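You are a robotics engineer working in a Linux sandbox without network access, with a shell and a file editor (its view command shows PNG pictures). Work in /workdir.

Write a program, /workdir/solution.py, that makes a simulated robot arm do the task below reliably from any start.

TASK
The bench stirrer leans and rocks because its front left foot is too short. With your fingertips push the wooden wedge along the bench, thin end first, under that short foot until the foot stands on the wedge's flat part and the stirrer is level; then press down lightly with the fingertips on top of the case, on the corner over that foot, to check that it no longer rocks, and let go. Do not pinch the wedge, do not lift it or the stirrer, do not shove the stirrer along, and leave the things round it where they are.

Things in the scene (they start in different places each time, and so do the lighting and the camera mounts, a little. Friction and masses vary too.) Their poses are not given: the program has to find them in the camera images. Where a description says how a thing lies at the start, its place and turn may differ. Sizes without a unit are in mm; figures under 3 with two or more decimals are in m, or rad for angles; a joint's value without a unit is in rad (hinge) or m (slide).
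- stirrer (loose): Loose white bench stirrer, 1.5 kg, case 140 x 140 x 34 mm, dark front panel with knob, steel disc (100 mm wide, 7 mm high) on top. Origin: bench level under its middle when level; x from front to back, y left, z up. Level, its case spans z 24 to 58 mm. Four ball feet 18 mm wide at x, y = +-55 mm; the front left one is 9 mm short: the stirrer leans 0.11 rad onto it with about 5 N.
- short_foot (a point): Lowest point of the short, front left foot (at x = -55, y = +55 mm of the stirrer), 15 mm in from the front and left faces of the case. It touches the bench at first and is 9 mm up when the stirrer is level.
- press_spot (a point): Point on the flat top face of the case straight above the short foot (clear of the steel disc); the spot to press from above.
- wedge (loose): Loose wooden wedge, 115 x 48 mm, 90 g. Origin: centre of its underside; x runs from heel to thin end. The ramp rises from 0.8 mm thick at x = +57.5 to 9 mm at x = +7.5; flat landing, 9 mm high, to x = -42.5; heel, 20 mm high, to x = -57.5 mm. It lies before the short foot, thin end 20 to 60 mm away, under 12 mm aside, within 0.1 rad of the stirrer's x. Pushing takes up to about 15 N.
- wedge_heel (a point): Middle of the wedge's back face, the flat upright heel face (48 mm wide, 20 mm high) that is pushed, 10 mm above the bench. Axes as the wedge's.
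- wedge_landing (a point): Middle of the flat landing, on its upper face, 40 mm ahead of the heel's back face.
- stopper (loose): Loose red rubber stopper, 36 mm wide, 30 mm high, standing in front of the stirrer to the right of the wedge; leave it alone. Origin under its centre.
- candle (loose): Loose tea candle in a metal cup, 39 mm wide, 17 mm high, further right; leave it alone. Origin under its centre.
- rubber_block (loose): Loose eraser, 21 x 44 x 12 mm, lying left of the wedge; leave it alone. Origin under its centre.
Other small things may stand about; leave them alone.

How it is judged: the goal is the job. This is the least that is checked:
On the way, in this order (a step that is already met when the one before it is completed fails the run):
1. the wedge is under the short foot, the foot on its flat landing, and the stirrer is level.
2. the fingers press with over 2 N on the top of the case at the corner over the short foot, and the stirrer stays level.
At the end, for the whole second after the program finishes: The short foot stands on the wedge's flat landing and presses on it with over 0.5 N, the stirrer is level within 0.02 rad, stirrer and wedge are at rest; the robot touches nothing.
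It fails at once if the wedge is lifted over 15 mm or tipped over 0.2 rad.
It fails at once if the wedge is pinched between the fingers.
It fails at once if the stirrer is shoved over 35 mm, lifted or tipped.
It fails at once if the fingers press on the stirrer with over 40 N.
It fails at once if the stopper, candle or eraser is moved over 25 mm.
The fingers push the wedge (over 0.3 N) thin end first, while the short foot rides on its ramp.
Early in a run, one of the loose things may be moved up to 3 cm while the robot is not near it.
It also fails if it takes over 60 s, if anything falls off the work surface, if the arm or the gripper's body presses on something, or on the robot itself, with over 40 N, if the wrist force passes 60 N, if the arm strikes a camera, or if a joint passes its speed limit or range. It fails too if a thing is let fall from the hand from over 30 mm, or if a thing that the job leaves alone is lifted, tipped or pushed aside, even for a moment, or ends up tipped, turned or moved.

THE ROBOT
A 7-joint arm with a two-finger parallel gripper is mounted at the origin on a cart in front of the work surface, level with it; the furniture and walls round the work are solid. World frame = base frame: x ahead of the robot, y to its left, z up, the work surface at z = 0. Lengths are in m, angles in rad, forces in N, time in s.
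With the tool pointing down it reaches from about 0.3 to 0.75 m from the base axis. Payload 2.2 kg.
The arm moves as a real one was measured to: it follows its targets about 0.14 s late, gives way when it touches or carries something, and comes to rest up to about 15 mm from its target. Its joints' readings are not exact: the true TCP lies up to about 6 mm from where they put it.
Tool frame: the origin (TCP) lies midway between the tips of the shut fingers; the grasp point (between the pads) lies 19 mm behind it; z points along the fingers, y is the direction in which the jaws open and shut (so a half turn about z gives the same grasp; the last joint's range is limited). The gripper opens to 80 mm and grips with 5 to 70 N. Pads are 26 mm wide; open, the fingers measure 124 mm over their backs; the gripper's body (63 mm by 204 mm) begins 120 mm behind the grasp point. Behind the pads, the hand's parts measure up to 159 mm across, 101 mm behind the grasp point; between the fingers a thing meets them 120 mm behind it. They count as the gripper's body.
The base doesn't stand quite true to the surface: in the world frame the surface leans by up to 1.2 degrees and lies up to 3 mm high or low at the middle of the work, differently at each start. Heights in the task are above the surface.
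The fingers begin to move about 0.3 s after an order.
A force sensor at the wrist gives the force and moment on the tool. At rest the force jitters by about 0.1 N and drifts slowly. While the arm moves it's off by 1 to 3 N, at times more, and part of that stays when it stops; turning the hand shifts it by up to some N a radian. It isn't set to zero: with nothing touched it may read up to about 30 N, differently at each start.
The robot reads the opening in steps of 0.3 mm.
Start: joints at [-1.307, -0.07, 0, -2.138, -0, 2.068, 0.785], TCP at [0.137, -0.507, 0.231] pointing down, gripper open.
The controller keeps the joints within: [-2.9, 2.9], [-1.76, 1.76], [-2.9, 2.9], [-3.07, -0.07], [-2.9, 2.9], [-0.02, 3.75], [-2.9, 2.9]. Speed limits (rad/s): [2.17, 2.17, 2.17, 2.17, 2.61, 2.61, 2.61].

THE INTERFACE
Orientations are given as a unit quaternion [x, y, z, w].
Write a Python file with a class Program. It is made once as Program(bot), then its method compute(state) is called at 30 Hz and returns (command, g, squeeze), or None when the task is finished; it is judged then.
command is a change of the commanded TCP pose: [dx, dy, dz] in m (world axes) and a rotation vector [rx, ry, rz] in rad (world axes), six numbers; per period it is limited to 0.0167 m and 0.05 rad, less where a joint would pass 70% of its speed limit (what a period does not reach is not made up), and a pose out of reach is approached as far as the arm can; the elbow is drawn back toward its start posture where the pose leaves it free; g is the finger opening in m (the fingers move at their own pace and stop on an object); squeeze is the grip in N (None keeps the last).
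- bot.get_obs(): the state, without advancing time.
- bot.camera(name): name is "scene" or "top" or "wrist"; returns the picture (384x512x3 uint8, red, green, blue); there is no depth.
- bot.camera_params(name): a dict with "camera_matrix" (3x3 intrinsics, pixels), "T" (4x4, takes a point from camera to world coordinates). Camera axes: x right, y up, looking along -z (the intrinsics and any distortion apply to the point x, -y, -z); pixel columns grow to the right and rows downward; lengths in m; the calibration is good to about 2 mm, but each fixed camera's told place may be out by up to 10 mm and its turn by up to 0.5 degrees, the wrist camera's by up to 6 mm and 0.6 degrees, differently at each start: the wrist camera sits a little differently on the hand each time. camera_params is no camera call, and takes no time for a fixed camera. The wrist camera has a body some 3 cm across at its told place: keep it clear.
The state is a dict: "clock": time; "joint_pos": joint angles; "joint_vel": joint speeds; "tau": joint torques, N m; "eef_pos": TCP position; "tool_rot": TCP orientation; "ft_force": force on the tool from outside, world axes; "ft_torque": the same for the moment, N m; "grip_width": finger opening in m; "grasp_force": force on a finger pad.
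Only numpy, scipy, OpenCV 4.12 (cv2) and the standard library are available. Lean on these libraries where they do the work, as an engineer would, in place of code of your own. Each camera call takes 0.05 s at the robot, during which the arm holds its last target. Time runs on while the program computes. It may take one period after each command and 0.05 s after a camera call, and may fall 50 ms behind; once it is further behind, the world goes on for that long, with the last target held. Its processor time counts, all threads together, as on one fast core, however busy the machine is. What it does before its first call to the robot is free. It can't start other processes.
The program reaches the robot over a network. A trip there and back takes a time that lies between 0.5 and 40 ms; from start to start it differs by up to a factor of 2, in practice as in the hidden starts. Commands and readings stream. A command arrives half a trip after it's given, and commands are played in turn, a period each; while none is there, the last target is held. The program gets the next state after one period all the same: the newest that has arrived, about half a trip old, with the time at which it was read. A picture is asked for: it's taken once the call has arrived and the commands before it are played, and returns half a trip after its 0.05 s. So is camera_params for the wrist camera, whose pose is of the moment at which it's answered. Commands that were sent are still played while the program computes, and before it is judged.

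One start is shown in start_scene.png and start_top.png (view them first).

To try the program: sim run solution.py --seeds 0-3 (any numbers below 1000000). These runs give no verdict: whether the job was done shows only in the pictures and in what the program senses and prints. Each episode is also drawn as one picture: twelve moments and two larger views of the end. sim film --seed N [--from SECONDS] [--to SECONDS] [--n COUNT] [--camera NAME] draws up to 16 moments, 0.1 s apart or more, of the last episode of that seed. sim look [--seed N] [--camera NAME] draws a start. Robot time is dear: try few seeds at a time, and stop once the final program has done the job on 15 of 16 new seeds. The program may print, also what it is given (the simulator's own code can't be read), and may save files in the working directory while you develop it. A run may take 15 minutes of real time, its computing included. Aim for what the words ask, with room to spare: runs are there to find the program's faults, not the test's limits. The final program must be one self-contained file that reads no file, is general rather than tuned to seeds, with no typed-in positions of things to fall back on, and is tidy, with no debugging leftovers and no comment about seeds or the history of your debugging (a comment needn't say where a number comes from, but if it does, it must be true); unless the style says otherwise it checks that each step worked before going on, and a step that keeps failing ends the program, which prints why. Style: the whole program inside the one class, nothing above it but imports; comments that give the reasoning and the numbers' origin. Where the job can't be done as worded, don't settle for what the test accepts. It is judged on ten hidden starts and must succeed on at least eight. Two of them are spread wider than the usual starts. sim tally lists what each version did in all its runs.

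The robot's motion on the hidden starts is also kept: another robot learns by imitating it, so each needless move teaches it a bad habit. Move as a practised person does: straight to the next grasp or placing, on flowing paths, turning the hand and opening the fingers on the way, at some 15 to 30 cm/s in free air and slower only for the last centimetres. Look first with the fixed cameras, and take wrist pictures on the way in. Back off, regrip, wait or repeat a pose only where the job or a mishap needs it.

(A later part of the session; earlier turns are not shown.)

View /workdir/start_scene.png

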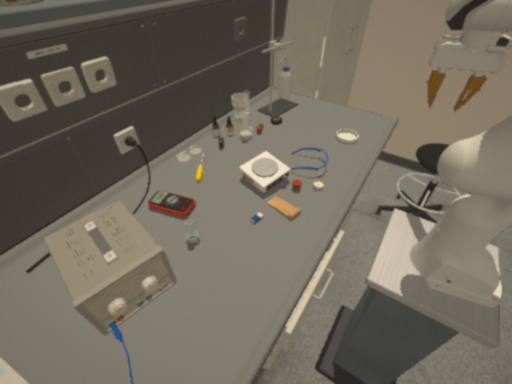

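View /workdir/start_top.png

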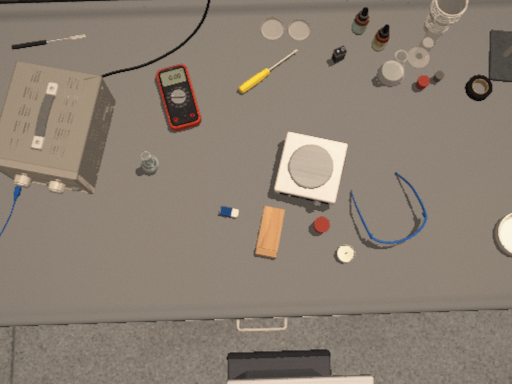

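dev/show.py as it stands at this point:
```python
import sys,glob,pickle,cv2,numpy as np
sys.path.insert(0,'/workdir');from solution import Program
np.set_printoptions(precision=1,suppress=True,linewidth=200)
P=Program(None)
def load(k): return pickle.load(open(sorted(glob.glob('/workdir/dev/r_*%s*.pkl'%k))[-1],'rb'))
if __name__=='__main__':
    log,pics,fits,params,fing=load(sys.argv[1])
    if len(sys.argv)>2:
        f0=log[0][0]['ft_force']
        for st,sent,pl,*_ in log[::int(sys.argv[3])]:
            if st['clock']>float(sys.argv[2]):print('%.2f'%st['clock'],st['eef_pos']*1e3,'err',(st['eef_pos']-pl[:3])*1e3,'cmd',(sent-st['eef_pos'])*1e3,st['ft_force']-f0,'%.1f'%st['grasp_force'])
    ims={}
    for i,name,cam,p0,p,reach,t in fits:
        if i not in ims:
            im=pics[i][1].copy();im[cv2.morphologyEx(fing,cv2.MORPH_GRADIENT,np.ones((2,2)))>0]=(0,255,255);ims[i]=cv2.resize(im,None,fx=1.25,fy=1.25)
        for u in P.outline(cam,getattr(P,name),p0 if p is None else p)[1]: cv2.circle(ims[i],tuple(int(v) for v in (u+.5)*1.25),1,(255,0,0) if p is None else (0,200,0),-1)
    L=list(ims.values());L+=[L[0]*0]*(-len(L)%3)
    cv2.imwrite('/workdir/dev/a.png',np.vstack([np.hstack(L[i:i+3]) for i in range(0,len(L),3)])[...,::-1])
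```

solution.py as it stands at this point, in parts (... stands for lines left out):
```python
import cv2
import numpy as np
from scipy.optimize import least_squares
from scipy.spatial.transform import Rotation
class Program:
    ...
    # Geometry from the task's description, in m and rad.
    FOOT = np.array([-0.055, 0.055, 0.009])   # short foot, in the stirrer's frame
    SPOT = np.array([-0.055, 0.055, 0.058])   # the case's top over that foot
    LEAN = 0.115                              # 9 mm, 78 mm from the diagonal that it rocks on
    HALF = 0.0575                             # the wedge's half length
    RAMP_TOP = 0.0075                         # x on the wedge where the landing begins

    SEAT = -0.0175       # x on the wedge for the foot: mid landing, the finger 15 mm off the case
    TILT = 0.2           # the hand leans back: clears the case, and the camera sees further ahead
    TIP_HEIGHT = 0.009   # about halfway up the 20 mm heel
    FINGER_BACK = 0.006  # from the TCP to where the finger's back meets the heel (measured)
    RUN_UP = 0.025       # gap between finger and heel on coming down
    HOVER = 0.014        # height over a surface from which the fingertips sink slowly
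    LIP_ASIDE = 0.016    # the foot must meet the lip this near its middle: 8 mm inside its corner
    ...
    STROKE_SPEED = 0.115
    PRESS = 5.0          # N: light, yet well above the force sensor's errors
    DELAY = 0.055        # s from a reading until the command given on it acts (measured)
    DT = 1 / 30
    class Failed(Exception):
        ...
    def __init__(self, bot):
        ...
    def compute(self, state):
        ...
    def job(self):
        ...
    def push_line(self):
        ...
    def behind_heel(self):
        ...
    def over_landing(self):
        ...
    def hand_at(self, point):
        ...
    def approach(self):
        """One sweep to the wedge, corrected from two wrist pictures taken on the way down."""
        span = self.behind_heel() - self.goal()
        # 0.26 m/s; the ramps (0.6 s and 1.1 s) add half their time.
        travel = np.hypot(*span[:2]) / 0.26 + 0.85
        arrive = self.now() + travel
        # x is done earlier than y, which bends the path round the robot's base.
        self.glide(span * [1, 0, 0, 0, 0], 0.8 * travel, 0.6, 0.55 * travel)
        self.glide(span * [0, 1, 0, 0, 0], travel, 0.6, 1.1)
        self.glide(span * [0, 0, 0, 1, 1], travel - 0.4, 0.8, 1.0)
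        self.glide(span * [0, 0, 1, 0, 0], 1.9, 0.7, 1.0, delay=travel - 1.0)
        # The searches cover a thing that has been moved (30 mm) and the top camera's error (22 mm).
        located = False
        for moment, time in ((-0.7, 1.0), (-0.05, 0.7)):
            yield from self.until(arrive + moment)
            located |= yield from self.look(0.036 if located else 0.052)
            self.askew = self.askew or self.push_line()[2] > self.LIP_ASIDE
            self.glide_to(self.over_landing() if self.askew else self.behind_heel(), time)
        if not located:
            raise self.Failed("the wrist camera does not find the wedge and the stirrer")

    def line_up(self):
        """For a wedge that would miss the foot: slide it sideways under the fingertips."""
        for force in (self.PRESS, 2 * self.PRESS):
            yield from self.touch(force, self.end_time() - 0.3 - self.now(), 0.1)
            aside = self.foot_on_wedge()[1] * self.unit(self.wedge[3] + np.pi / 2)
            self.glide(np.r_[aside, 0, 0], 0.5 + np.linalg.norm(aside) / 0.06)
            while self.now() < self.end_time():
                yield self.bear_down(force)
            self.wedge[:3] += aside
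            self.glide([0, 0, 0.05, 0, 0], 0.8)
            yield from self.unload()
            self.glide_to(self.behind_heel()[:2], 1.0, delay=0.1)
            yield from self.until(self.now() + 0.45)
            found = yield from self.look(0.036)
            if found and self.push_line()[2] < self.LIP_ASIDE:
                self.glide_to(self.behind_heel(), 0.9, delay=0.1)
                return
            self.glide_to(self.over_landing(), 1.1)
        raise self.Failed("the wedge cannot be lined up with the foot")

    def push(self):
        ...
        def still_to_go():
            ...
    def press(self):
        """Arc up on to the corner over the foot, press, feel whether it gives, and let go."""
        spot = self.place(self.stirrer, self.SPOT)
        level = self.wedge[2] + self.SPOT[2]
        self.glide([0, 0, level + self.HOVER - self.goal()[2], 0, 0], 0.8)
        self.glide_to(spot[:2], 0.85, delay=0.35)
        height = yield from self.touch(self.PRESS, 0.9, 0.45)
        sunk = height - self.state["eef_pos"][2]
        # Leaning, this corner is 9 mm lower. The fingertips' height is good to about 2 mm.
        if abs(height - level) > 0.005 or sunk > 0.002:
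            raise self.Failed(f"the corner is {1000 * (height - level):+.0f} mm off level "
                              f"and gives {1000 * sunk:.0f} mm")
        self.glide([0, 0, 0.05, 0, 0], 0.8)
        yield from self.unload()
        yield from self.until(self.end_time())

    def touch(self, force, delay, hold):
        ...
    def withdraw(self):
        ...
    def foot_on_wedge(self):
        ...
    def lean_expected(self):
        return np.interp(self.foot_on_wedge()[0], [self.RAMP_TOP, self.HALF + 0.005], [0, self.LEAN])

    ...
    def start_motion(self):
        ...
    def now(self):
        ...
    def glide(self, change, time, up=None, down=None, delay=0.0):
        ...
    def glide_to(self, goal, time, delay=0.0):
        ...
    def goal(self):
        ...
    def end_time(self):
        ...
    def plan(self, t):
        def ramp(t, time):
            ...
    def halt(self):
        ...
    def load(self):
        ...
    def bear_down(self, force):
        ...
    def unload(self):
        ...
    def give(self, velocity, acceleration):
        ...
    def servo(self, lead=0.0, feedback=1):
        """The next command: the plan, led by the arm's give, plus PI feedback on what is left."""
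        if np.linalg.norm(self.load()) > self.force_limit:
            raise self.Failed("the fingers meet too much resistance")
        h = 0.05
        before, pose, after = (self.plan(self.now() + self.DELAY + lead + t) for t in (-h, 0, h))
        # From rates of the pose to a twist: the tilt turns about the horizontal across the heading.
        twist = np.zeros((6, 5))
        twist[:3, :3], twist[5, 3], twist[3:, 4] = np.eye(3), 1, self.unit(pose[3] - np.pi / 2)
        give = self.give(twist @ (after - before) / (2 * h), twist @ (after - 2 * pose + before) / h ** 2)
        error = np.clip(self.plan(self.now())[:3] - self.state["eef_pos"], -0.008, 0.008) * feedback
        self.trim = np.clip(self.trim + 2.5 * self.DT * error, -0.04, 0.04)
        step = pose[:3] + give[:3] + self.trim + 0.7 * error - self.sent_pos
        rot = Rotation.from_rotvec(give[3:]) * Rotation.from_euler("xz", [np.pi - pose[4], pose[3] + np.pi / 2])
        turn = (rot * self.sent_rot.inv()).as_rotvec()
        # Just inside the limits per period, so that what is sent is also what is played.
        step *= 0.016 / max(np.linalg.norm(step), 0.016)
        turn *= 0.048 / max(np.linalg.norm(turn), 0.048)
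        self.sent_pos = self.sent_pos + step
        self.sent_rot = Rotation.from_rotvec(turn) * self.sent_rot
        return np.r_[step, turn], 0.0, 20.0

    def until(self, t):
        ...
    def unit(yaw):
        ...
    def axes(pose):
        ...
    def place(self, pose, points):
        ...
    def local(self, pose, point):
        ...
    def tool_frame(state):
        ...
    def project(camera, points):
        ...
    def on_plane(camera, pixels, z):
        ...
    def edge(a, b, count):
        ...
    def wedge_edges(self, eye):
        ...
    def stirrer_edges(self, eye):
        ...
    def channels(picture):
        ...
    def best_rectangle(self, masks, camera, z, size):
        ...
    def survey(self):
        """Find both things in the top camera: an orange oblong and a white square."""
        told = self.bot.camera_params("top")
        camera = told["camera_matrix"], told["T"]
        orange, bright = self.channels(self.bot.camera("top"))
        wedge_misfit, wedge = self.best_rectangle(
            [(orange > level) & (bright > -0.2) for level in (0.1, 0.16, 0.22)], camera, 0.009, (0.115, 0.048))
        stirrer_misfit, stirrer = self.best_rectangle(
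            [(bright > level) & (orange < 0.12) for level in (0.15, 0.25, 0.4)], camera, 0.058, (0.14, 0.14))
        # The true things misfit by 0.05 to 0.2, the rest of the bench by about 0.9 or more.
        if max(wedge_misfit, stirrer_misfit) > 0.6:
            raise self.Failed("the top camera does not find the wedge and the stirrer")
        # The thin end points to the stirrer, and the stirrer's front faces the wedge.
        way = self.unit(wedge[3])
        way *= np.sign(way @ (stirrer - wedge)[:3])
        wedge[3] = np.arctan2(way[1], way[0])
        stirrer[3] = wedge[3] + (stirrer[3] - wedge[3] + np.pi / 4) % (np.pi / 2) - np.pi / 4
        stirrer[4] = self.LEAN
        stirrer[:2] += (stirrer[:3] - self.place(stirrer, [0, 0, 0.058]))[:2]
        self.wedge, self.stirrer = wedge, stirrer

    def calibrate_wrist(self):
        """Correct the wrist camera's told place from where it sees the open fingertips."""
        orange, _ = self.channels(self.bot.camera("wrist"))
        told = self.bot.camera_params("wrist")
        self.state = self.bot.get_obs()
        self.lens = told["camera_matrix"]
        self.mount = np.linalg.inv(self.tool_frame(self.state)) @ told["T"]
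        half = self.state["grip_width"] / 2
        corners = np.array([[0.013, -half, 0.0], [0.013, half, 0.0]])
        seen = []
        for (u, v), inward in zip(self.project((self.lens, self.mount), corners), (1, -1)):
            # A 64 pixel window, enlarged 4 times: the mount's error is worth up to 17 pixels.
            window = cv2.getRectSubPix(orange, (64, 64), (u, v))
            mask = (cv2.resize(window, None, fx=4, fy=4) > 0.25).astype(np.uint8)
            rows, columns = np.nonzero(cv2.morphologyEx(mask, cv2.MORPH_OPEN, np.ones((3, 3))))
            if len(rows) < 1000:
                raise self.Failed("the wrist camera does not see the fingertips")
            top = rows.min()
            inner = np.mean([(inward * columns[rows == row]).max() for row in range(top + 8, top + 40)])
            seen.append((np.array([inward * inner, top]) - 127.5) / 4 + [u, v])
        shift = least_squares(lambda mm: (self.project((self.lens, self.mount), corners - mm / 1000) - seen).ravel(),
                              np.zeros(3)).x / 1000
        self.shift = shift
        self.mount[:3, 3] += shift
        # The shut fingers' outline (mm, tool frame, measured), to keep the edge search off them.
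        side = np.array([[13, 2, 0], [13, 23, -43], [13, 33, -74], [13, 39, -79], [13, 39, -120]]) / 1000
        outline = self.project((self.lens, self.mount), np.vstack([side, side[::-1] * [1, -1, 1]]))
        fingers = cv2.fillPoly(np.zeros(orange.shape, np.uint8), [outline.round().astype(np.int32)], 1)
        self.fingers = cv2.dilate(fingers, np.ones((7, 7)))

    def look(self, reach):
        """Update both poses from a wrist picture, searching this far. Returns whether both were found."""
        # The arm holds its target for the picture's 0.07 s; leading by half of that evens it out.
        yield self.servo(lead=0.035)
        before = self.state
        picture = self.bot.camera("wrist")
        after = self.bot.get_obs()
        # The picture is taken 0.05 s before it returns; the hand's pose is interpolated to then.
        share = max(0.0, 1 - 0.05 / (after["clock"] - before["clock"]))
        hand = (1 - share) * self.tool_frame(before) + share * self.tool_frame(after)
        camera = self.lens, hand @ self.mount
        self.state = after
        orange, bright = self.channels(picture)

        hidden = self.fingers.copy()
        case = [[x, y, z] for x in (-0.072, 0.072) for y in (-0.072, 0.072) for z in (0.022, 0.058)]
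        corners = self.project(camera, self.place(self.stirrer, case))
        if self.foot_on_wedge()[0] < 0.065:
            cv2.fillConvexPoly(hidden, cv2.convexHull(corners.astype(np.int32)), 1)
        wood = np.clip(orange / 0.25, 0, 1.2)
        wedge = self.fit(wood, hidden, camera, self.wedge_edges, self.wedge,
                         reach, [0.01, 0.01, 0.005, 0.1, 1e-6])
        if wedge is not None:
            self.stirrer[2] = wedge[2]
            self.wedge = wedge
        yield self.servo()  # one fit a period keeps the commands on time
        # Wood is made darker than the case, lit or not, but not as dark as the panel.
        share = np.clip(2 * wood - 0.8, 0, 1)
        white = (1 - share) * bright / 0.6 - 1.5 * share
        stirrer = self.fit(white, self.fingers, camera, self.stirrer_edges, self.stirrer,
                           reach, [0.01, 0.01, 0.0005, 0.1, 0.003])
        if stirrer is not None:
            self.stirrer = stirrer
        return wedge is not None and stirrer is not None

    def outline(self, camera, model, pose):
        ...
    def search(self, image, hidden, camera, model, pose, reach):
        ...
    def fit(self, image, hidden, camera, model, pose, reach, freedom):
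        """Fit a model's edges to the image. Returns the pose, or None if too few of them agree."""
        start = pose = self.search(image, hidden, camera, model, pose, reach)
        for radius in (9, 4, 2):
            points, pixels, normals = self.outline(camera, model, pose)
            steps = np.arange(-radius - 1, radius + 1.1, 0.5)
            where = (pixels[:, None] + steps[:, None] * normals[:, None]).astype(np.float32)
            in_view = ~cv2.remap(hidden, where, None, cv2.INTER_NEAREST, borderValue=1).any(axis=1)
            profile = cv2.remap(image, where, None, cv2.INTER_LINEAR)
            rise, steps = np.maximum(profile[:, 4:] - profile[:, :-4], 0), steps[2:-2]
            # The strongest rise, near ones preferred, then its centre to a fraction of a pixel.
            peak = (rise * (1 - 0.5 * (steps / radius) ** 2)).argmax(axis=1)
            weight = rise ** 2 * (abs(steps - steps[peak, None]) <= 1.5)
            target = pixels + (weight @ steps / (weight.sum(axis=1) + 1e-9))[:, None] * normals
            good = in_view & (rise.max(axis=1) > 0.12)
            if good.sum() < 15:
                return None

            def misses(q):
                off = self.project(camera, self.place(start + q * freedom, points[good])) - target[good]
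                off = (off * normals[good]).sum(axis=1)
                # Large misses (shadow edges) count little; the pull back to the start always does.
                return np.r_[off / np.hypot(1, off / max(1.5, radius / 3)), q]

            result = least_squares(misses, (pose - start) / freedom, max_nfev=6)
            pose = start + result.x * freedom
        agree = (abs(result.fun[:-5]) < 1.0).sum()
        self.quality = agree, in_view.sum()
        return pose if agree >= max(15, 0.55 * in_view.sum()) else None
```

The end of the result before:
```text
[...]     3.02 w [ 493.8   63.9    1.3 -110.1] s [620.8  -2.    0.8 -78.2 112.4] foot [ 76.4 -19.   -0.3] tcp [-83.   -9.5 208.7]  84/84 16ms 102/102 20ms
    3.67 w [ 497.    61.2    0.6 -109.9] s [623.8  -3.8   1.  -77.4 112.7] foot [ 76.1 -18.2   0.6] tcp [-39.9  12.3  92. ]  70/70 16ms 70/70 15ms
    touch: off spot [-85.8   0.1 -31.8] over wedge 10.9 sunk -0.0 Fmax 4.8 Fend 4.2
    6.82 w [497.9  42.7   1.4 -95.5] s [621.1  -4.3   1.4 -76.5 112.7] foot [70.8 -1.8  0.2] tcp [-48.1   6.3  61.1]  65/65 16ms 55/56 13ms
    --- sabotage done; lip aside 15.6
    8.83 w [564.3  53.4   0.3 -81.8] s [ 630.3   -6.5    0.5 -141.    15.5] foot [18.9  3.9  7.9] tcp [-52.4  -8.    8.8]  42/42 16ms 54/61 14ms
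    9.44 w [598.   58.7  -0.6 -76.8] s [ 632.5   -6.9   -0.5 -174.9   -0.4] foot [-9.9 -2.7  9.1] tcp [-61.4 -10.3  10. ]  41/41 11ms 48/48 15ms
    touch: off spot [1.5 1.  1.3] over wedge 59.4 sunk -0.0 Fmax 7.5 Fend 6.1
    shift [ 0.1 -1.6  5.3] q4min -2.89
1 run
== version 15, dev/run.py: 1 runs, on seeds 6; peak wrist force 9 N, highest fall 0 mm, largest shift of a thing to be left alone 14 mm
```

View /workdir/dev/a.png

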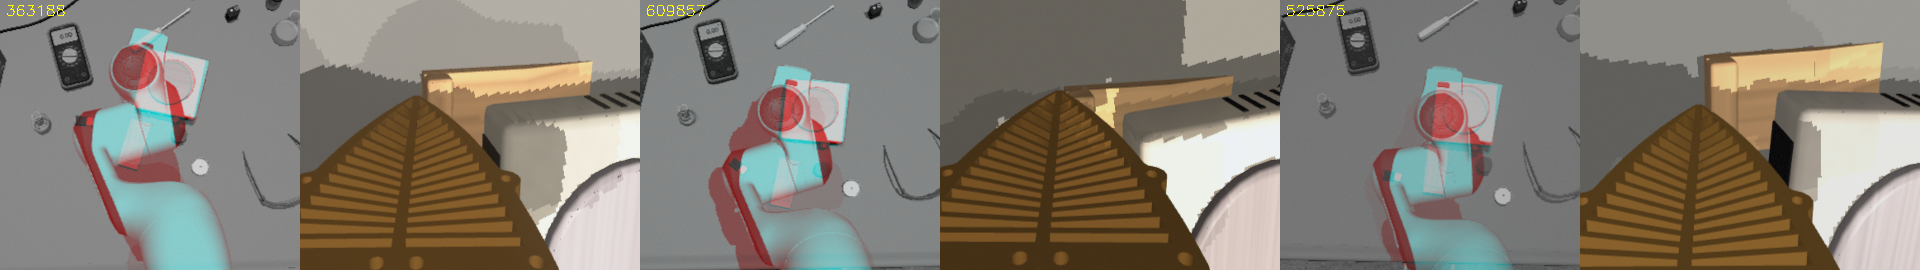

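```bash
cd /workdir; python3 - <<'E'
s=open('/workdir/solution.py').read()
def rep(a,b):
    global s
    assert a in s,a
    s=s.replace(a,b)
rep("        self.shift = shift\n","")
rep("        self.quality = agree, in_view.sum()\n","")
rep("self.askew = self.askew or self.push_line()[2] > self.LIP_ASIDE","self.askew |= located and self.push_line()[2] > self.LIP_ASIDE")
rep("        self.glide([0, 0, 0.05, 0, 0], 0.8)\n        yield from self.unload()\n        yield from self.until(self.end_time())\n\n    def touch",
'''        x, y, _ = 1000 * self.foot_on_wedge()
        print(f"Done: the foot stands at ({x:.0f}, {y:.0f}) mm on the wedge. Under {self.load()[2]:.1f} N "
              f"the corner is {1000 * (height - level):+.1f} mm off level and gives {1000 * sunk:.1f} mm.")
        self.glide([0, 0, 0.05, 0, 0], 0.8)
        yield from self.unload()
        yield from self.until(self.end_time())

    def touch''')
rep("    SEAT = -0.0175        # x","    SEAT = -0.0175       # x")
rep("# The true things misfit by 0.05 to 0.2, the rest of the bench by about 0.9 or more.","# The true things misfit by under 0.4, the rest of the bench by about 0.9 or more.")
rep('''        return np.interp(self.foot_on_wedge()[0], [self.RAMP_TOP, self.HALF + 0.005], [0, self.LEAN])''','''        """The stirrer's lean for the foot's place on the ramp; the ball meets the lip 4 mm early."""
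        return np.interp(self.foot_on_wedge()[0], [self.RAMP_TOP, self.HALF + 0.004], [0, self.LEAN])''')
rep('''        """Fit a model's edges to the image. Returns the pose, or None if too few of them agree."""''','''        """Fit a model's edges to the image. Returns the pose, or None if too few of them agree.

        freedom is how far each of the pose's numbers may stray for the cost of a one-pixel miss.
        """''')
rep('''        hidden = self.fingers.copy()
        case = [[x, y, z] for x in (-0.072, 0.072) for y in (-0.072, 0.072) for z in (0.022, 0.058)]
        corners = self.project(camera, self.place(self.stirrer, case))
        if self.foot_on_wedge()[0] < 0.065:
''','''        hidden = self.fingers.copy()
        if self.foot_on_wedge()[0] < 0.065:  # the case covers part of the wedge
            case = [[x, y, z] for x in (-0.072, 0.072) for y in (-0.072, 0.072) for z in (0.022, 0.058)]
            corners = self.project(camera, self.place(self.stirrer, case))
''')
rep("        wood = np.clip(orange / 0.25, 0, 1.2)\n","        # Both images are scaled so that a clear edge is a step of about 1.\n        wood = np.clip(orange / 0.25, 0, 1.2)\n")
rep("            self.stirrer[2] = wedge[2]\n","            self.stirrer[2] = wedge[2]  # the wedge's apparent size gives the bench's height\n")
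rep('''        """The next command: the plan, led by the arm's give, plus PI feedback on what is left."""''','''        """The next command: the plan, led by the arm's give, plus PI feedback on what is left.

        feedback weighs the x, y and z errors; they are capped so that a load is taken up gently.
        """''')
open('/workdir/solution.py','w').write(s)
E
for s in $(seq 200 223); do sim look --seed $s --camera top | cut -d' ' -f2; done > dev/looks.txt
python3 - <<'E'
import sys;sys.path.insert(0,'dev')
from show import *
par=load('')[3]['top']
class B:
    def camera_params(s,n):return par
    def camera(s,n):return im
class Q(Program):
    def best_rectangle(s,*a):
        r=super().best_rectangle(*a);print('%.2f'%r[0],end=' ');return r
ims=[]
for f in open('dev/looks.txt').read().split():
    im=cv2.imread(f)[...,::-1].copy();p=Q(B());p.survey();print(p.wedge[[0,1,3]]*1e3,p.stirrer[3].round(2),p.foot_on_wedge()[:2]*1e3,'lip %.0f'%(p.push_line()[2]*1e3));ims.append(im[60:320,100:400])
cv2.imwrite('dev/a.png',np.vstack([np.hstack(ims[i:i+6]) for i in range(0,24,6)])[...,::-1])
E
cat solution.py; awk 'length>115' solution.py
```

View /workdir/dev/a.png

```text
0.11 0.05 [ 478.4  185.2 -223.1] -0.18 [96.   0.5] lip 0
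0.13 0.08 [464.3  72.1 164.7] 0.15 [88.8 -1.3] lip 1
0.10 0.07 [491.5  91.4 207.3] 0.14 [107.6  -9.1] lip 5
0.14 0.06 [ 553.9  117.7 -151.7] -0.13 [105.4  -5.6] lip 3
0.10 0.06 [ 437.6  162.3 -192.5] -0.13 [119.3  10.1] lip 5
0.09 0.07 [ 458.2   94.  -229. ] -0.14 [102.2  13.2] lip 7
0.11 0.07 [479.7 129.5  24.6] -0.07 [80.3 -5. ] lip 4
0.12 0.06 [500.9  46.9 -47.5] 0.02 [84.1  2.1] lip 1
0.09 0.05 [480.8 205.5 125. ] 0.04 [ 80.3 -11.6] lip 8
0.10 0.05 [ 435.8  165.4 -292.6] -0.31 [115.5  -8.1] lip 4
0.09 0.06 [446.2 178.6 101.4] 0.12 [117.1  -1.8] lip 1
0.12 0.05 [485.1 146.1 130.9] 0.12 [103.6 -11.3] lip 6
0.12 0.06 [ 502.8   52.6 -139.2] -0.18 [88.9  0.7] lip 0
0.10 0.06 [ 475.5  159.2 -125.3] -0.03 [104.   2.] lip 1
0.09 0.06 [430.4 196.2 -76.6] -0.14 [118.3 -17. ] lip 8
0.09 0.06 [489.5  45.8 247.1] 0.23 [99.8  2.4] lip 1
0.10 0.06 [493.9 123.1  29.4] 0.07 [90.8 -4. ] lip 3
0.10 0.06 [554.1 105.8 169.7] 0.13 [102.2 -11.8] lip 7
0.05 0.05 [463.6 170.8  29.4] 0.13 [110.7  13.3] lip 7
0.11 0.04 [ 443.5  183.1 -241.4] -0.15 [112.8   4.3] lip 2
0.10 0.05 [453.   67.1 395.3] 0.3 [103.5 -15.1] lip 8
0.07 0.06 [506.3 139.6  31.3] 0.02 [104.4   0.2] lip 0
0.12 0.06 [516.6  75.5 270.8] 0.26 [82.1  5.5] lip 4
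0.11 0.08 [ 448.5  146.5 -137.9] -0.15 [88.3  1. ] lip 1
import cv2
import numpy as np
from scipy.optimize import least_squares
from scipy.spatial.transform import Rotation


class Program:
    """Push the wedge under the stirrer's short foot, then test that corner with a light press.

    The fingers stay shut, so they cannot pinch. The back of one finger pushes the heel: its 26 mm
    width lies along the heel and keeps the wedge straight, and the wrist camera then looks on from
    the left. A thing's pose is [x, y, z, yaw, lean], the hand's [x, y, z, heading, tilt].
    """

    # Geometry from the task's description, in m and rad.
    FOOT = np.array([-0.055, 0.055, 0.009])   # short foot, in the stirrer's frame
    SPOT = np.array([-0.055, 0.055, 0.058])   # the case's top over that foot
    LEAN = 0.115                              # 9 mm, 78 mm from the diagonal that it rocks on
    HALF = 0.0575                             # the wedge's half length
    RAMP_TOP = 0.0075                         # x on the wedge where the landing begins

    SEAT = -0.0175       # x on the wedge for the foot: mid landing, the finger 15 mm off the case
    TILT = 0.2           # the hand leans back: clears the case, and the camera sees further ahead
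    TIP_HEIGHT = 0.009   # about halfway up the 20 mm heel
    FINGER_BACK = 0.006  # from the TCP to where the finger's back meets the heel (measured)
    RUN_UP = 0.025       # gap between finger and heel on coming down
    HOVER = 0.014        # height over a surface from which the fingertips sink slowly
    LIP_ASIDE = 0.016    # the foot must meet the lip this near its middle: 8 mm inside its corner
    # The wedge's 0.8 mm lip catches the ball foot. A slow push drags the stirrer round by it and a
    # hard one knocks it on; of 0.03 to 0.3 m/s, it moved least at 0.11 to 0.15.
    STROKE_SPEED = 0.115
    PRESS = 5.0          # N: light, yet well above the force sensor's errors
    DELAY = 0.055        # s from a reading until the command given on it acts (measured)
    DT = 1 / 30

    class Failed(Exception):
        """A step that could not be done."""

    def __init__(self, bot):
        cv2.setNumThreads(1)
        self.bot = bot
        self.askew = False
        self.steps = self.job()

    def compute(self, state):
        self.state = state
        return next(self.steps, None)

    # ------------------------------------------------------------------ the job

    def job(self):
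        self.start_motion()
        try:
            self.survey()
            self.calibrate_wrist()
            yield from self.approach()
            if self.askew:
                yield from self.line_up()
            yield from self.push()
            yield from self.press()
        except self.Failed as why:
            print(f"Stopped: {why}.")
            yield from self.withdraw()

    def push_line(self):
        """Where the finger meets the heel, the way to push, and how far aside the foot meets the lip.

        The line runs through the wedge's middle and the foot. A push along it turns the wedge
        neither while it slides free nor when it carries the foot, and centres the foot on it.
        """
        x, y, _ = self.foot_on_wedge()
        slope = np.clip(y / max(x, self.HALF), -0.3, 0.3)
        # At most 13 mm off centre, so that the 26 mm finger stays on the 48 mm heel.
        aside = np.clip(-self.HALF * slope, -0.013, 0.013)
        contact = self.place(self.wedge, [-self.HALF - self.FINGER_BACK, aside, self.TIP_HEIGHT])
        return contact, self.unit(self.wedge[3] + np.arctan(slope)), abs(y - slope * (x - self.HALF))

    def behind_heel(self):
        contact, way, _ = self.push_line()
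        return self.hand_at(contact - self.RUN_UP * way)

    def over_landing(self):
        """Just ahead of the wedge's centre of mass, which its profile puts at x = -17 mm."""
        return self.hand_at(self.place(self.wedge, [-0.012, 0, 0.009 + self.HOVER]))

    def hand_at(self, point):
        """Square to the wedge. Near the base the hand leans back less, to spare the elbow's range.

        The elbow stays 0.1 rad from its stop while joint 7, 0.31 m up the hand, is 0.325 m out.
        """
        tilt = np.clip((np.hypot(*point[:2]) - 0.325) / 0.31, -self.TILT, self.TILT)
        return np.r_[point, self.wedge[3], tilt]

    def approach(self):
        """One sweep to the wedge, corrected from two wrist pictures taken on the way down."""
        span = self.behind_heel() - self.goal()
        # 0.26 m/s; the ramps (0.6 s and 1.1 s) add half their time.
        travel = np.hypot(*span[:2]) / 0.26 + 0.85
        arrive = self.now() + travel
        # x is done earlier than y, which bends the path round the robot's base.
        self.glide(span * [1, 0, 0, 0, 0], 0.8 * travel, 0.6, 0.55 * travel)
        self.glide(span * [0, 1, 0, 0, 0], travel, 0.6, 1.1)
        self.glide(span * [0, 0, 0, 1, 1], travel - 0.4, 0.8, 1.0)
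        self.glide(span * [0, 0, 1, 0, 0], 1.9, 0.7, 1.0, delay=travel - 1.0)
        # The searches cover a thing that has been moved (30 mm) and the top camera's error (22 mm).
        located = False
        for moment, time in ((-0.7, 1.0), (-0.05, 0.7)):
            yield from self.until(arrive + moment)
            located |= yield from self.look(0.036 if located else 0.052)
            self.askew = self.askew or self.push_line()[2] > self.LIP_ASIDE
            self.glide_to(self.over_landing() if self.askew else self.behind_heel(), time)
        if not located:
            raise self.Failed("the wrist camera does not find the wedge and the stirrer")

    def line_up(self):
        """For a wedge that would miss the foot: slide it sideways under the fingertips."""
        for force in (self.PRESS, 2 * self.PRESS):
            yield from self.touch(force, self.end_time() - 0.3 - self.now(), 0.1)
            aside = self.foot_on_wedge()[1] * self.unit(self.wedge[3] + np.pi / 2)
            self.glide(np.r_[aside, 0, 0], 0.5 + np.linalg.norm(aside) / 0.06)
            while self.now() < self.end_time():
                yield self.bear_down(force)
            self.wedge[:3] += aside
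            self.glide([0, 0, 0.05, 0, 0], 0.8)
            yield from self.unload()
            self.glide_to(self.behind_heel()[:2], 1.0, delay=0.1)
            yield from self.until(self.now() + 0.45)
            found = yield from self.look(0.036)
            if found and self.push_line()[2] < self.LIP_ASIDE:
                self.glide_to(self.behind_heel(), 0.9, delay=0.1)
                return
            self.glide_to(self.over_landing(), 1.1)
        raise self.Failed("the wedge cannot be lined up with the foot")

    def push(self):
        """One stroke, its length corrected on the way, until the camera shows the foot on the landing."""
        contact, way, _ = self.push_line()
        yield from self.until(self.end_time() - 0.25)
        deadline = self.now() + 2.0
        while abs(self.state["eef_pos"][2] - contact[2]) > 0.005:
            if self.now() > deadline:
                raise self.Failed("the fingertips do not get down to the heel")
            yield self.servo()
        self.free_trim, self.free_force = self.trim.copy(), self.state["ft_force"]
        stood = self.stirrer[:2].copy()

        def still_to_go():
            """From the planned end to where the finger has to be for the foot to be seated."""
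            axis = self.unit(self.wedge[3])
            to_foot = (self.place(self.stirrer, self.FOOT) - self.goal()[:3]) @ axis
            return (to_foot - (self.FINGER_BACK + self.HALF + self.SEAT)) / (way @ axis)

        length = still_to_go()
        self.glide(np.r_[length * way, 0, self.TILT - self.goal()[4]], length / self.STROKE_SPEED + 0.5, 0.3, 0.7)
        # The first picture is taken with the foot halfway up the ramp, the others at rest.
        for early in (0.6, 0.1, 0.1, 0.1):
            yield from self.until(self.end_time() - early)
            # The search starts from the wedge lying against the finger.
            behind = self.local(self.wedge, self.state["eef_pos"])[0] + self.HALF + self.FINGER_BACK
            self.wedge[:3] += behind * way
            self.stirrer[4] = self.lean_expected()
            found = yield from self.look(0.024)
            x, y, _ = self.foot_on_wedge()
            # The case's 35 mm of allowed shift would be nearly used up.
            if np.linalg.norm(self.stirrer[:2] - stood) > 0.03:
                raise self.Failed("the stirrer slides along with the wedge")
            # Seated: at least 10 mm past the top of the ramp and 5 mm in from the sides.
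            if found and early < 0.6 and x < self.RAMP_TOP - 0.01 and abs(y) < 0.019:
                self.glide(np.r_[-0.010 * way, 0, 0], 0.45)
                yield from self.unload()
                return
            length = max(still_to_go(), -0.008)
            self.glide(np.r_[length * way, 0, 0], 0.5 + max(length - 0.015, 0) / 0.08)
        raise self.Failed("the foot is not seen on the landing")

    def press(self):
        """Arc up on to the corner over the foot, press, feel whether it gives, and let go."""
        spot = self.place(self.stirrer, self.SPOT)
        level = self.wedge[2] + self.SPOT[2]
        self.glide([0, 0, level + self.HOVER - self.goal()[2], 0, 0], 0.8)
        self.glide_to(spot[:2], 0.85, delay=0.35)
        height = yield from self.touch(self.PRESS, 0.9, 0.45)
        sunk = height - self.state["eef_pos"][2]
        # Leaning, this corner is 9 mm lower. The fingertips' height is good to about 2 mm.
        if abs(height - level) > 0.005 or sunk > 0.002:
            raise self.Failed(f"the corner is {1000 * (height - level):+.0f} mm off level "
                              f"and gives {1000 * sunk:.0f} mm")
        self.glide([0, 0, 0.05, 0, 0], 0.8)
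        yield from self.unload()
        yield from self.until(self.end_time())

    def touch(self, force, delay, hold):
        """Sink at 25 mm/s until the fingertips meet something, and bear on it. Returns its height."""
        self.glide([0, 0, -0.03, 0, 0], 1.4, 0.3, 0.1, delay=delay)
        # The force is zeroed once the hand moves slowly, about 9 mm above the surface.
        yield from self.until(self.now() + delay + 0.35)
        self.free_trim, self.free_force = self.trim.copy(), self.state["ft_force"]
        while self.load()[2] < 2.0 and self.now() < self.end_time():
            yield self.servo()
        self.halt()
        heights, deadline = [], self.now() + hold + 1.0
        while len(heights) < hold / self.DT:
            if self.now() > deadline:
                raise self.Failed("the fingertips meet nothing to press on")
            if self.load()[2] > 0.7 * force:
                heights.append(self.state["eef_pos"][2])
            yield self.bear_down(force)
        return heights[0]

    def withdraw(self):
        """After a failure, get the fingers clear: back off the heel, then up."""
        if self.glides or self.state["eef_pos"][2] < 0.1:
            self.halt()
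            self.force_limit = np.inf
            self.glide(np.r_[-0.010 * self.unit(self.base[3]), 0, 0], 0.45)
            self.glide([0, 0, 0.06, 0, 0], 0.9, delay=0.2)
            yield from self.unload()
            yield from self.until(self.end_time())

    def foot_on_wedge(self):
        return self.local(self.wedge, self.place(self.stirrer, self.FOOT))

    def lean_expected(self):
        return np.interp(self.foot_on_wedge()[0], [self.RAMP_TOP, self.HALF + 0.005], [0, self.LEAN])

    # ------------------------------------------------------------------ motion

    def start_motion(self):
        self.sent_pos = np.array(self.state["eef_pos"])
        self.sent_rot = Rotation.from_quat(self.state["tool_rot"])
        x_axis = self.sent_rot.apply([1, 0, 0])
        self.base = np.r_[self.sent_pos, np.arctan2(x_axis[1], x_axis[0]) - np.pi / 2, 0]
        self.glides = []
        self.trim = np.zeros(3)
        # Trim and force reading with nothing touched.
        self.free_trim, self.free_force = np.zeros(3), self.state["ft_force"]
        self.force_limit = 30.0   # twice what the push may take

    def now(self):
        return self.state["clock"]

    def glide(self, change, time, up=None, down=None, delay=0.0):
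        """Add a smooth move to the plan. Moves that overlap in time blend into one path."""
        start = self.now() + self.DELAY + delay
        self.glides.append((np.array(change, float), start, time, up or time / 2, down or time / 2))

    def glide_to(self, goal, time, delay=0.0):
        change = np.zeros(5)
        change[:len(goal)] = goal - self.goal()[:len(goal)]
        self.glide(change, time, delay=delay)

    def goal(self):
        return self.base + sum(glide[0] for glide in self.glides)

    def end_time(self):
        return max((start + time for _, start, time, _, _ in self.glides), default=0.0)

    def plan(self, t):
        def ramp(t, time):
            """Way covered at a speed that rises from 0 to 1 as a smoothstep."""
            u = max(t, 0.0) / time
            return time * (u ** 3 - u ** 4 / 2 if u < 1 else u - 0.5)

        return self.base + sum(
            change * (ramp(t - start, up) - ramp(t - start - time + down, down)) / (time - (up + down) / 2)
            for change, start, time, up, down in self.glides)

    def halt(self):
        """Drop the plan and stay here, keeping the target last sent."""
        self.base = np.r_[self.state["eef_pos"], self.plan(self.now())[3:]]
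        self.trim = self.sent_pos - self.base[:3]
        self.glides = []

    def load(self):
        return np.subtract(self.state["ft_force"], self.free_force)
< truncated lines 300-350 >
... @ (after - 2 * pose + before) / h ** 2)
        error = np.clip(self.plan(self.now())[:3] - self.state["eef_pos"], -0.008, 0.008) * feedback
        self.trim = np.clip(self.trim + 2.5 * self.DT * error, -0.04, 0.04)
        step = pose[:3] + give[:3] + self.trim + 0.7 * error - self.sent_pos
        rot = Rotation.from_rotvec(give[3:]) * Rotation.from_euler("xz", [np.pi - pose[4], pose[3] + np.pi / 2])
        turn = (rot * self.sent_rot.inv()).as_rotvec()
        # Just inside the limits per period, so that what is sent is also what is played.
        step *= 0.016 / max(np.linalg.norm(step), 0.016)
        turn *= 0.048 / max(np.linalg.norm(turn), 0.048)
        self.sent_pos = self.sent_pos + step
        self.sent_rot = Rotation.from_rotvec(turn) * self.sent_rot
        return np.r_[step, turn], 0.0, 20.0

    def until(self, t):
        while self.now() < t:
            yield self.servo()

    # ------------------------------------------------------------------ geometry

    @staticmethod
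    def unit(yaw):
        return np.array([np.cos(yaw), np.sin(yaw), 0.0])

    @staticmethod
    def axes(pose):
        """Rotation of a pose. The lean is about the diagonal through the two bearing feet."""
        lean = -pose[4] / np.sqrt(2)
        return cv2.Rodrigues(np.array([0, 0, pose[3]]))[0] @ cv2.Rodrigues(np.array([lean, lean, 0]))[0]

    def place(self, pose, points):
        return np.asarray(points) @ self.axes(pose).T + pose[:3]

    def local(self, pose, point):
        return (point - pose[:3]) @ self.axes(pose)

    @staticmethod
    def tool_frame(state):
        frame = np.eye(4)
        frame[:3, :3] = Rotation.from_quat(state["tool_rot"]).as_matrix()
        frame[:3, 3] = state["eef_pos"]
        return frame

    @staticmethod
    def project(camera, points):
        K, T = camera
        q = (points - T[:3, 3]) @ T[:3, :3] * [1, -1, -1]
        return q[:, :2] / q[:, 2:] * [K[0, 0], K[1, 1]] + K[:2, 2]

    @staticmethod
    def on_plane(camera, pixels, z):
        K, T = camera
        rays = np.c_[(pixels - K[:2, 2]) / [K[0, 0], -K[1, 1]], -np.ones(len(pixels))] @ T[:3, :3].T
        return T[:3, 3] + rays * (z - T[2, 3]) / rays[:, 2:]

    @staticmethod
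    def edge(a, b, count):
        """Rows of [point, direction] from a to b (given in mm), the stronger side on the left."""
        way = np.subtract(b, a)
        return np.c_[np.linspace(a, b, count) / 1000, np.tile(way / np.linalg.norm(way), (count, 1))]

    def wedge_edges(self, eye):
        """The wedge's outline from the point eye: a face in view adds its lower edge, else its upper."""
        edges = [self.edge((57.5, -21, 0.6), (57.5, 21, 0.6), 14)]
        z = 0 if eye[0] < -self.HALF else 19
        edges.append(self.edge((-57.5, 22, z), (-57.5, -22, z), 18))
        for side in (1, -1):
            upper = side * eye[1] < 0.024
            for xa, za, xb, zb, count in ((54, 1.4, 8, 9, 12), (5, 9, -38, 9, 11), (-46, 19.4, -54, 19.4, 3)):
                ends = (xa, 24 * side, za * upper), (xb, 24 * side, zb * upper)
                edges.append(self.edge(*ends[::side], count))
        return np.vstack(edges)

    def stirrer_edges(self, eye):
        """The rim of the white top, and the black panel if in view, which stays clear in shadow.

        The rim's rounding (5.3 mm) and the places of the other edges are fitted to wrist pictures.
        """
        edges = []
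        if self.foot_on_wedge()[0] < 0.045:
            # The corner's lower edges stand out against the wedge when the finger hides the panel.
            edges += [self.edge((-15, 68.3, 26.6), (-63, 68.3, 26.6), 16),
                      self.edge((-68.9, 63, 26.6), (-68.9, 58, 26.6), 6)]
        for quarter in range(4):
            turn = self.axes([0, 0, 0, quarter * np.pi / 2, 0.0])
            out = (eye @ turn)[0] - 0.07
            if quarter == 2 and out > 0.015:
                edges += [self.edge((-70.2, 53, 53.7), (-70.2, -25, 53.7), 20),
                          self.edge((-70.2, -20, 28.5), (-70.2, 53, 28.5), 18),
                          self.edge((-70.2, 55.4, 31), (-70.2, 55.4, 51), 10)]
                continue
            angle = np.arctan2(eye[2] - 0.058, -out) if out < 0 else 1.25
            x, z = 63.8 + 5.3 * np.sin(angle), 52.7 + 5.3 * np.cos(angle)
            rim = self.edge((x, -60, z), (x, 60, z), 18)
            edges.append(np.c_[rim[:, :3] @ turn.T, rim[:, 3:] @ turn.T])
        return np.vstack(edges)

    # ------------------------------------------------------------------ vision

    @staticmethod
    def channels(picture):
        """Orangeness and log brightness against the grey background, whatever the lighting."""
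        rgb = picture.astype(np.float32) + 4
        grey = np.median(rgb[:200:4, ::4].reshape(-1, 3), axis=0)
        red, green, blue = cv2.split(rgb / grey)
        return (red - blue) / (red + blue), np.log(green)

    def best_rectangle(self, masks, camera, z, size):
        """The blob most like a rectangle of this size at height z, as (misfit, pose)."""
        best = np.inf, None
        for mask in masks:
            mask = cv2.morphologyEx(mask.astype(np.uint8), cv2.MORPH_OPEN, np.ones((3, 3)))
            for outline in cv2.findContours(mask, cv2.RETR_EXTERNAL, cv2.CHAIN_APPROX_NONE)[0]:
                if len(outline) < 60:
                    continue
                xy = self.on_plane(camera, outline[:, 0], z)[:, :2].astype(np.float32)
                centre, (a, b), angle = cv2.minAreaRect(xy)
                if a < b:
                    a, b, angle = b, a, angle + 90
                misfit = abs(a / size[0] - 1) + abs(b / size[1] - 1) + 1 - cv2.contourArea(xy) / (a * b + 1e-9)
                if misfit < best[0]:
                    best = misfit, np.r_[centre, 0, np.radians(angle), 0]
        return best

    def survey(self):
        """Find both things in the top camera: an orange oblong and a white square."""
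        told = self.bot.camera_params("top")
        camera = told["camera_matrix"], told["T"]
        orange, bright = self.channels(self.bot.camera("top"))
        wedge_misfit, wedge = self.best_rectangle(
            [(orange > level) & (bright > -0.2) for level in (0.1, 0.16, 0.22)], camera, 0.009, (0.115, 0.048))
        stirrer_misfit, stirrer = self.best_rectangle(
            [(bright > level) & (orange < 0.12) for level in (0.15, 0.25, 0.4)], camera, 0.058, (0.14, 0.14))
        # The true things misfit by 0.05 to 0.2, the rest of the bench by about 0.9 or more.
        if max(wedge_misfit, stirrer_misfit) > 0.6:
            raise self.Failed("the top camera does not find the wedge and the stirrer")
        # The thin end points to the stirrer, and the stirrer's front faces the wedge.
        way = self.unit(wedge[3])
        way *= np.sign(way @ (stirrer - wedge)[:3])
        wedge[3] = np.arctan2(way[1], way[0])
        stirrer[3] = wedge[3] + (stirrer[3] - wedge[3] + np.pi / 4) % (np.pi / 2) - np.pi / 4
        stirrer[4] = self.LEAN
        stirrer[:2] += (stirrer[:3] - self.place(stirrer, [0, 0, 0.058]))[:2]
        self.wedge, self.stirrer = wedge, stirrer

    def calibrate_wrist(self):
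        """Correct the wrist camera's told place from where it sees the open fingertips."""
        orange, _ = self.channels(self.bot.camera("wrist"))
        told = self.bot.camera_params("wrist")
        self.state = self.bot.get_obs()
        self.lens = told["camera_matrix"]
        self.mount = np.linalg.inv(self.tool_frame(self.state)) @ told["T"]
        half = self.state["grip_width"] / 2
        corners = np.array([[0.013, -half, 0.0], [0.013, half, 0.0]])
        seen = []
        for (u, v), inward in zip(self.project((self.lens, self.mount), corners), (1, -1)):
            # A 64 pixel window, enlarged 4 times: the mount's error is worth up to 17 pixels.
            window = cv2.getRectSubPix(orange, (64, 64), (u, v))
            mask = (cv2.resize(window, None, fx=4, fy=4) > 0.25).astype(np.uint8)
            rows, columns = np.nonzero(cv2.morphologyEx(mask, cv2.MORPH_OPEN, np.ones((3, 3))))
            if len(rows) < 1000:
                raise self.Failed("the wrist camera does not see the fingertips")
            top = rows.min()
            inner = np.mean([(inward * columns[rows == row]).max() for row in range(top + 8, top + 40)])
            seen.append((np.array([inward * inner, top]) - 127.5) / 4 + [u, v])
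        shift = least_squares(lambda mm: (self.project((self.lens, self.mount), corners - mm / 1000) - seen).ravel(),
                              np.zeros(3)).x / 1000
        self.shift = shift
        self.mount[:3, 3] += shift
        # The shut fingers' outline (mm, tool frame, measured), to keep the edge search off them.
        side = np.array([[13, 2, 0], [13, 23, -43], [13, 33, -74], [13, 39, -79], [13, 39, -120]]) / 1000
        outline = self.project((self.lens, self.mount), np.vstack([side, side[::-1] * [1, -1, 1]]))
        fingers = cv2.fillPoly(np.zeros(orange.shape, np.uint8), [outline.round().astype(np.int32)], 1)
        self.fingers = cv2.dilate(fingers, np.ones((7, 7)))

    def look(self, reach):
        """Update both poses from a wrist picture, searching this far. Returns whether both were found."""
        # The arm holds its target for the picture's 0.07 s; leading by half of that evens it out.
        yield self.servo(lead=0.035)
        before = self.state
        picture = self.bot.camera("wrist")
        after = self.bot.get_obs()
        # The picture is taken 0.05 s before it returns; the hand's pose is interpolated to then.
        share = max(0.0, 1 - 0.05 / (after["clock"] - before["clock"]))
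        hand = (1 - share) * self.tool_frame(before) + share * self.tool_frame(after)
        camera = self.lens, hand @ self.mount
        self.state = after
        orange, bright = self.channels(picture)

        hidden = self.fingers.copy()
        case = [[x, y, z] for x in (-0.072, 0.072) for y in (-0.072, 0.072) for z in (0.022, 0.058)]
        corners = self.project(camera, self.place(self.stirrer, case))
        if self.foot_on_wedge()[0] < 0.065:
            cv2.fillConvexPoly(hidden, cv2.convexHull(corners.astype(np.int32)), 1)
        wood = np.clip(orange / 0.25, 0, 1.2)
        wedge = self.fit(wood, hidden, camera, self.wedge_edges, self.wedge,
                         reach, [0.01, 0.01, 0.005, 0.1, 1e-6])
        if wedge is not None:
            self.stirrer[2] = wedge[2]
            self.wedge = wedge
        yield self.servo()  # one fit a period keeps the commands on time
        # Wood is made darker than the case, lit or not, but not as dark as the panel.
        share = np.clip(2 * wood - 0.8, 0, 1)
        white = (1 - share) * bright / 0.6 - 1.5 * share
        stirrer = self.fit(white, self.fingers, camera, self.stirrer_edges, self.stirrer,
                           reach, [0.01, 0.01, 0.0005, 0.1, 0.003])
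        if stirrer is not None:
            self.stirrer = stirrer
        return wedge is not None and stirrer is not None

    def outline(self, camera, model, pose):
        """The model's edge points, their pixels, and the normals there to the stronger side."""
        edges = model(self.local(pose, camera[1][:3, 3]))
        pixels = self.project(camera, self.place(pose, edges[:, :3]))
        along = self.project(camera, self.place(pose, edges[:, :3] + 0.001 * edges[:, 3:])) - pixels
        return edges[:, :3], pixels, along[:, ::-1] * [1, -1] / np.linalg.norm(along, axis=1)[:, None]

    def search(self, image, hidden, camera, model, pose, reach):
        """The pose, on a grid of 3 mm and 0.06 rad round this one, whose edges the picture backs best."""
        points, pixels, normals = (a[::2] for a in self.outline(camera, model, pose))
        cell = np.array([[0.003, 0, 0, 0, 0], [0, 0.003, 0, 0, 0], [0, 0, 0, 0.06, 0]])
        flow = np.array([(self.project(camera, self.place(pose + c, points)) - pixels).ravel() for c in cell])
        n, turns = int(reach / 0.003), 1 + int(reach / 0.02)
        grid = np.mgrid[-n:n + 1, -n:n + 1, -turns:turns + 1].reshape(3, -1).T
        grid = grid[np.hypot(grid[:, 0], grid[:, 1]) <= n].astype(np.float32)
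        where = (grid @ flow.astype(np.float32) + pixels.ravel().astype(np.float32)).reshape(len(grid), -1, 2)
        # Scaled so that a step of 1 in the image gives a slope of about 1.
        soft = cv2.GaussianBlur(image, (0, 0), 2.5) * 0.8
        slope = cv2.merge([cv2.Sobel(soft, -1, 1, 0), cv2.Sobel(soft, -1, 0, 1)])
        slope[hidden > 0] = 0
        found = cv2.remap(slope, where, None, cv2.INTER_NEAREST)
        normals = normals.astype(np.float32)
        support = np.clip(found[..., 0] * normals[:, 0] + found[..., 1] * normals[:, 1], 0, 1.5).sum(axis=1)
        return pose + grid[(support - 0.15 * np.linalg.norm(grid, axis=1)).argmax()] @ cell

    def fit(self, image, hidden, camera, model, pose, reach, freedom):
        """Fit a model's edges to the image. Returns the pose, or None if too few of them agree."""
        start = pose = self.search(image, hidden, camera, model, pose, reach)
        for radius in (9, 4, 2):
            points, pixels, normals = self.outline(camera, model, pose)
            steps = np.arange(-radius - 1, radius + 1.1, 0.5)
            where = (pixels[:, None] + steps[:, None] * normals[:, None]).astype(np.float32)
            in_view = ~cv2.remap(hidden, where, None, cv2.INTER_NEAREST, borderValue=1).any(axis=1)
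            profile = cv2.remap(image, where, None, cv2.INTER_LINEAR)
            rise, steps = np.maximum(profile[:, 4:] - profile[:, :-4], 0), steps[2:-2]
            # The strongest rise, near ones preferred, then its centre to a fraction of a pixel.
            peak = (rise * (1 - 0.5 * (steps / radius) ** 2)).argmax(axis=1)
            weight = rise ** 2 * (abs(steps - steps[peak, None]) <= 1.5)
            target = pixels + (weight @ steps / (weight.sum(axis=1) + 1e-9))[:, None] * normals
            good = in_view & (rise.max(axis=1) > 0.12)
            if good.sum() < 15:
                return None

            def misses(q):
                off = self.project(camera, self.place(start + q * freedom, points[good])) - target[good]
                off = (off * normals[good]).sum(axis=1)
                # Large misses (shadow edges) count little; the pull back to the start always does.
                return np.r_[off / np.hypot(1, off / max(1.5, radius / 3)), q]

            result = least_squares(misses, (pose - start) / freedom, max_nfev=6)
            pose = start + result.x * freedom
        agree = (abs(result.fun[:-5]) < 1.0).sum()
        self.quality = agree, in_view.sum()
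        return pose if agree >= max(15, 0.55 * in_view.sum()) else None
        shift = least_squares(lambda mm: (self.project((self.lens, self.mount), corners - mm / 1000) - seen).ravel(),
Traceback (most recent call last):
  File "<stdin>", line 18, in <module>
  File "<stdin>", line 4, in rep
AssertionError:     SEAT = -0.0175        # x
```

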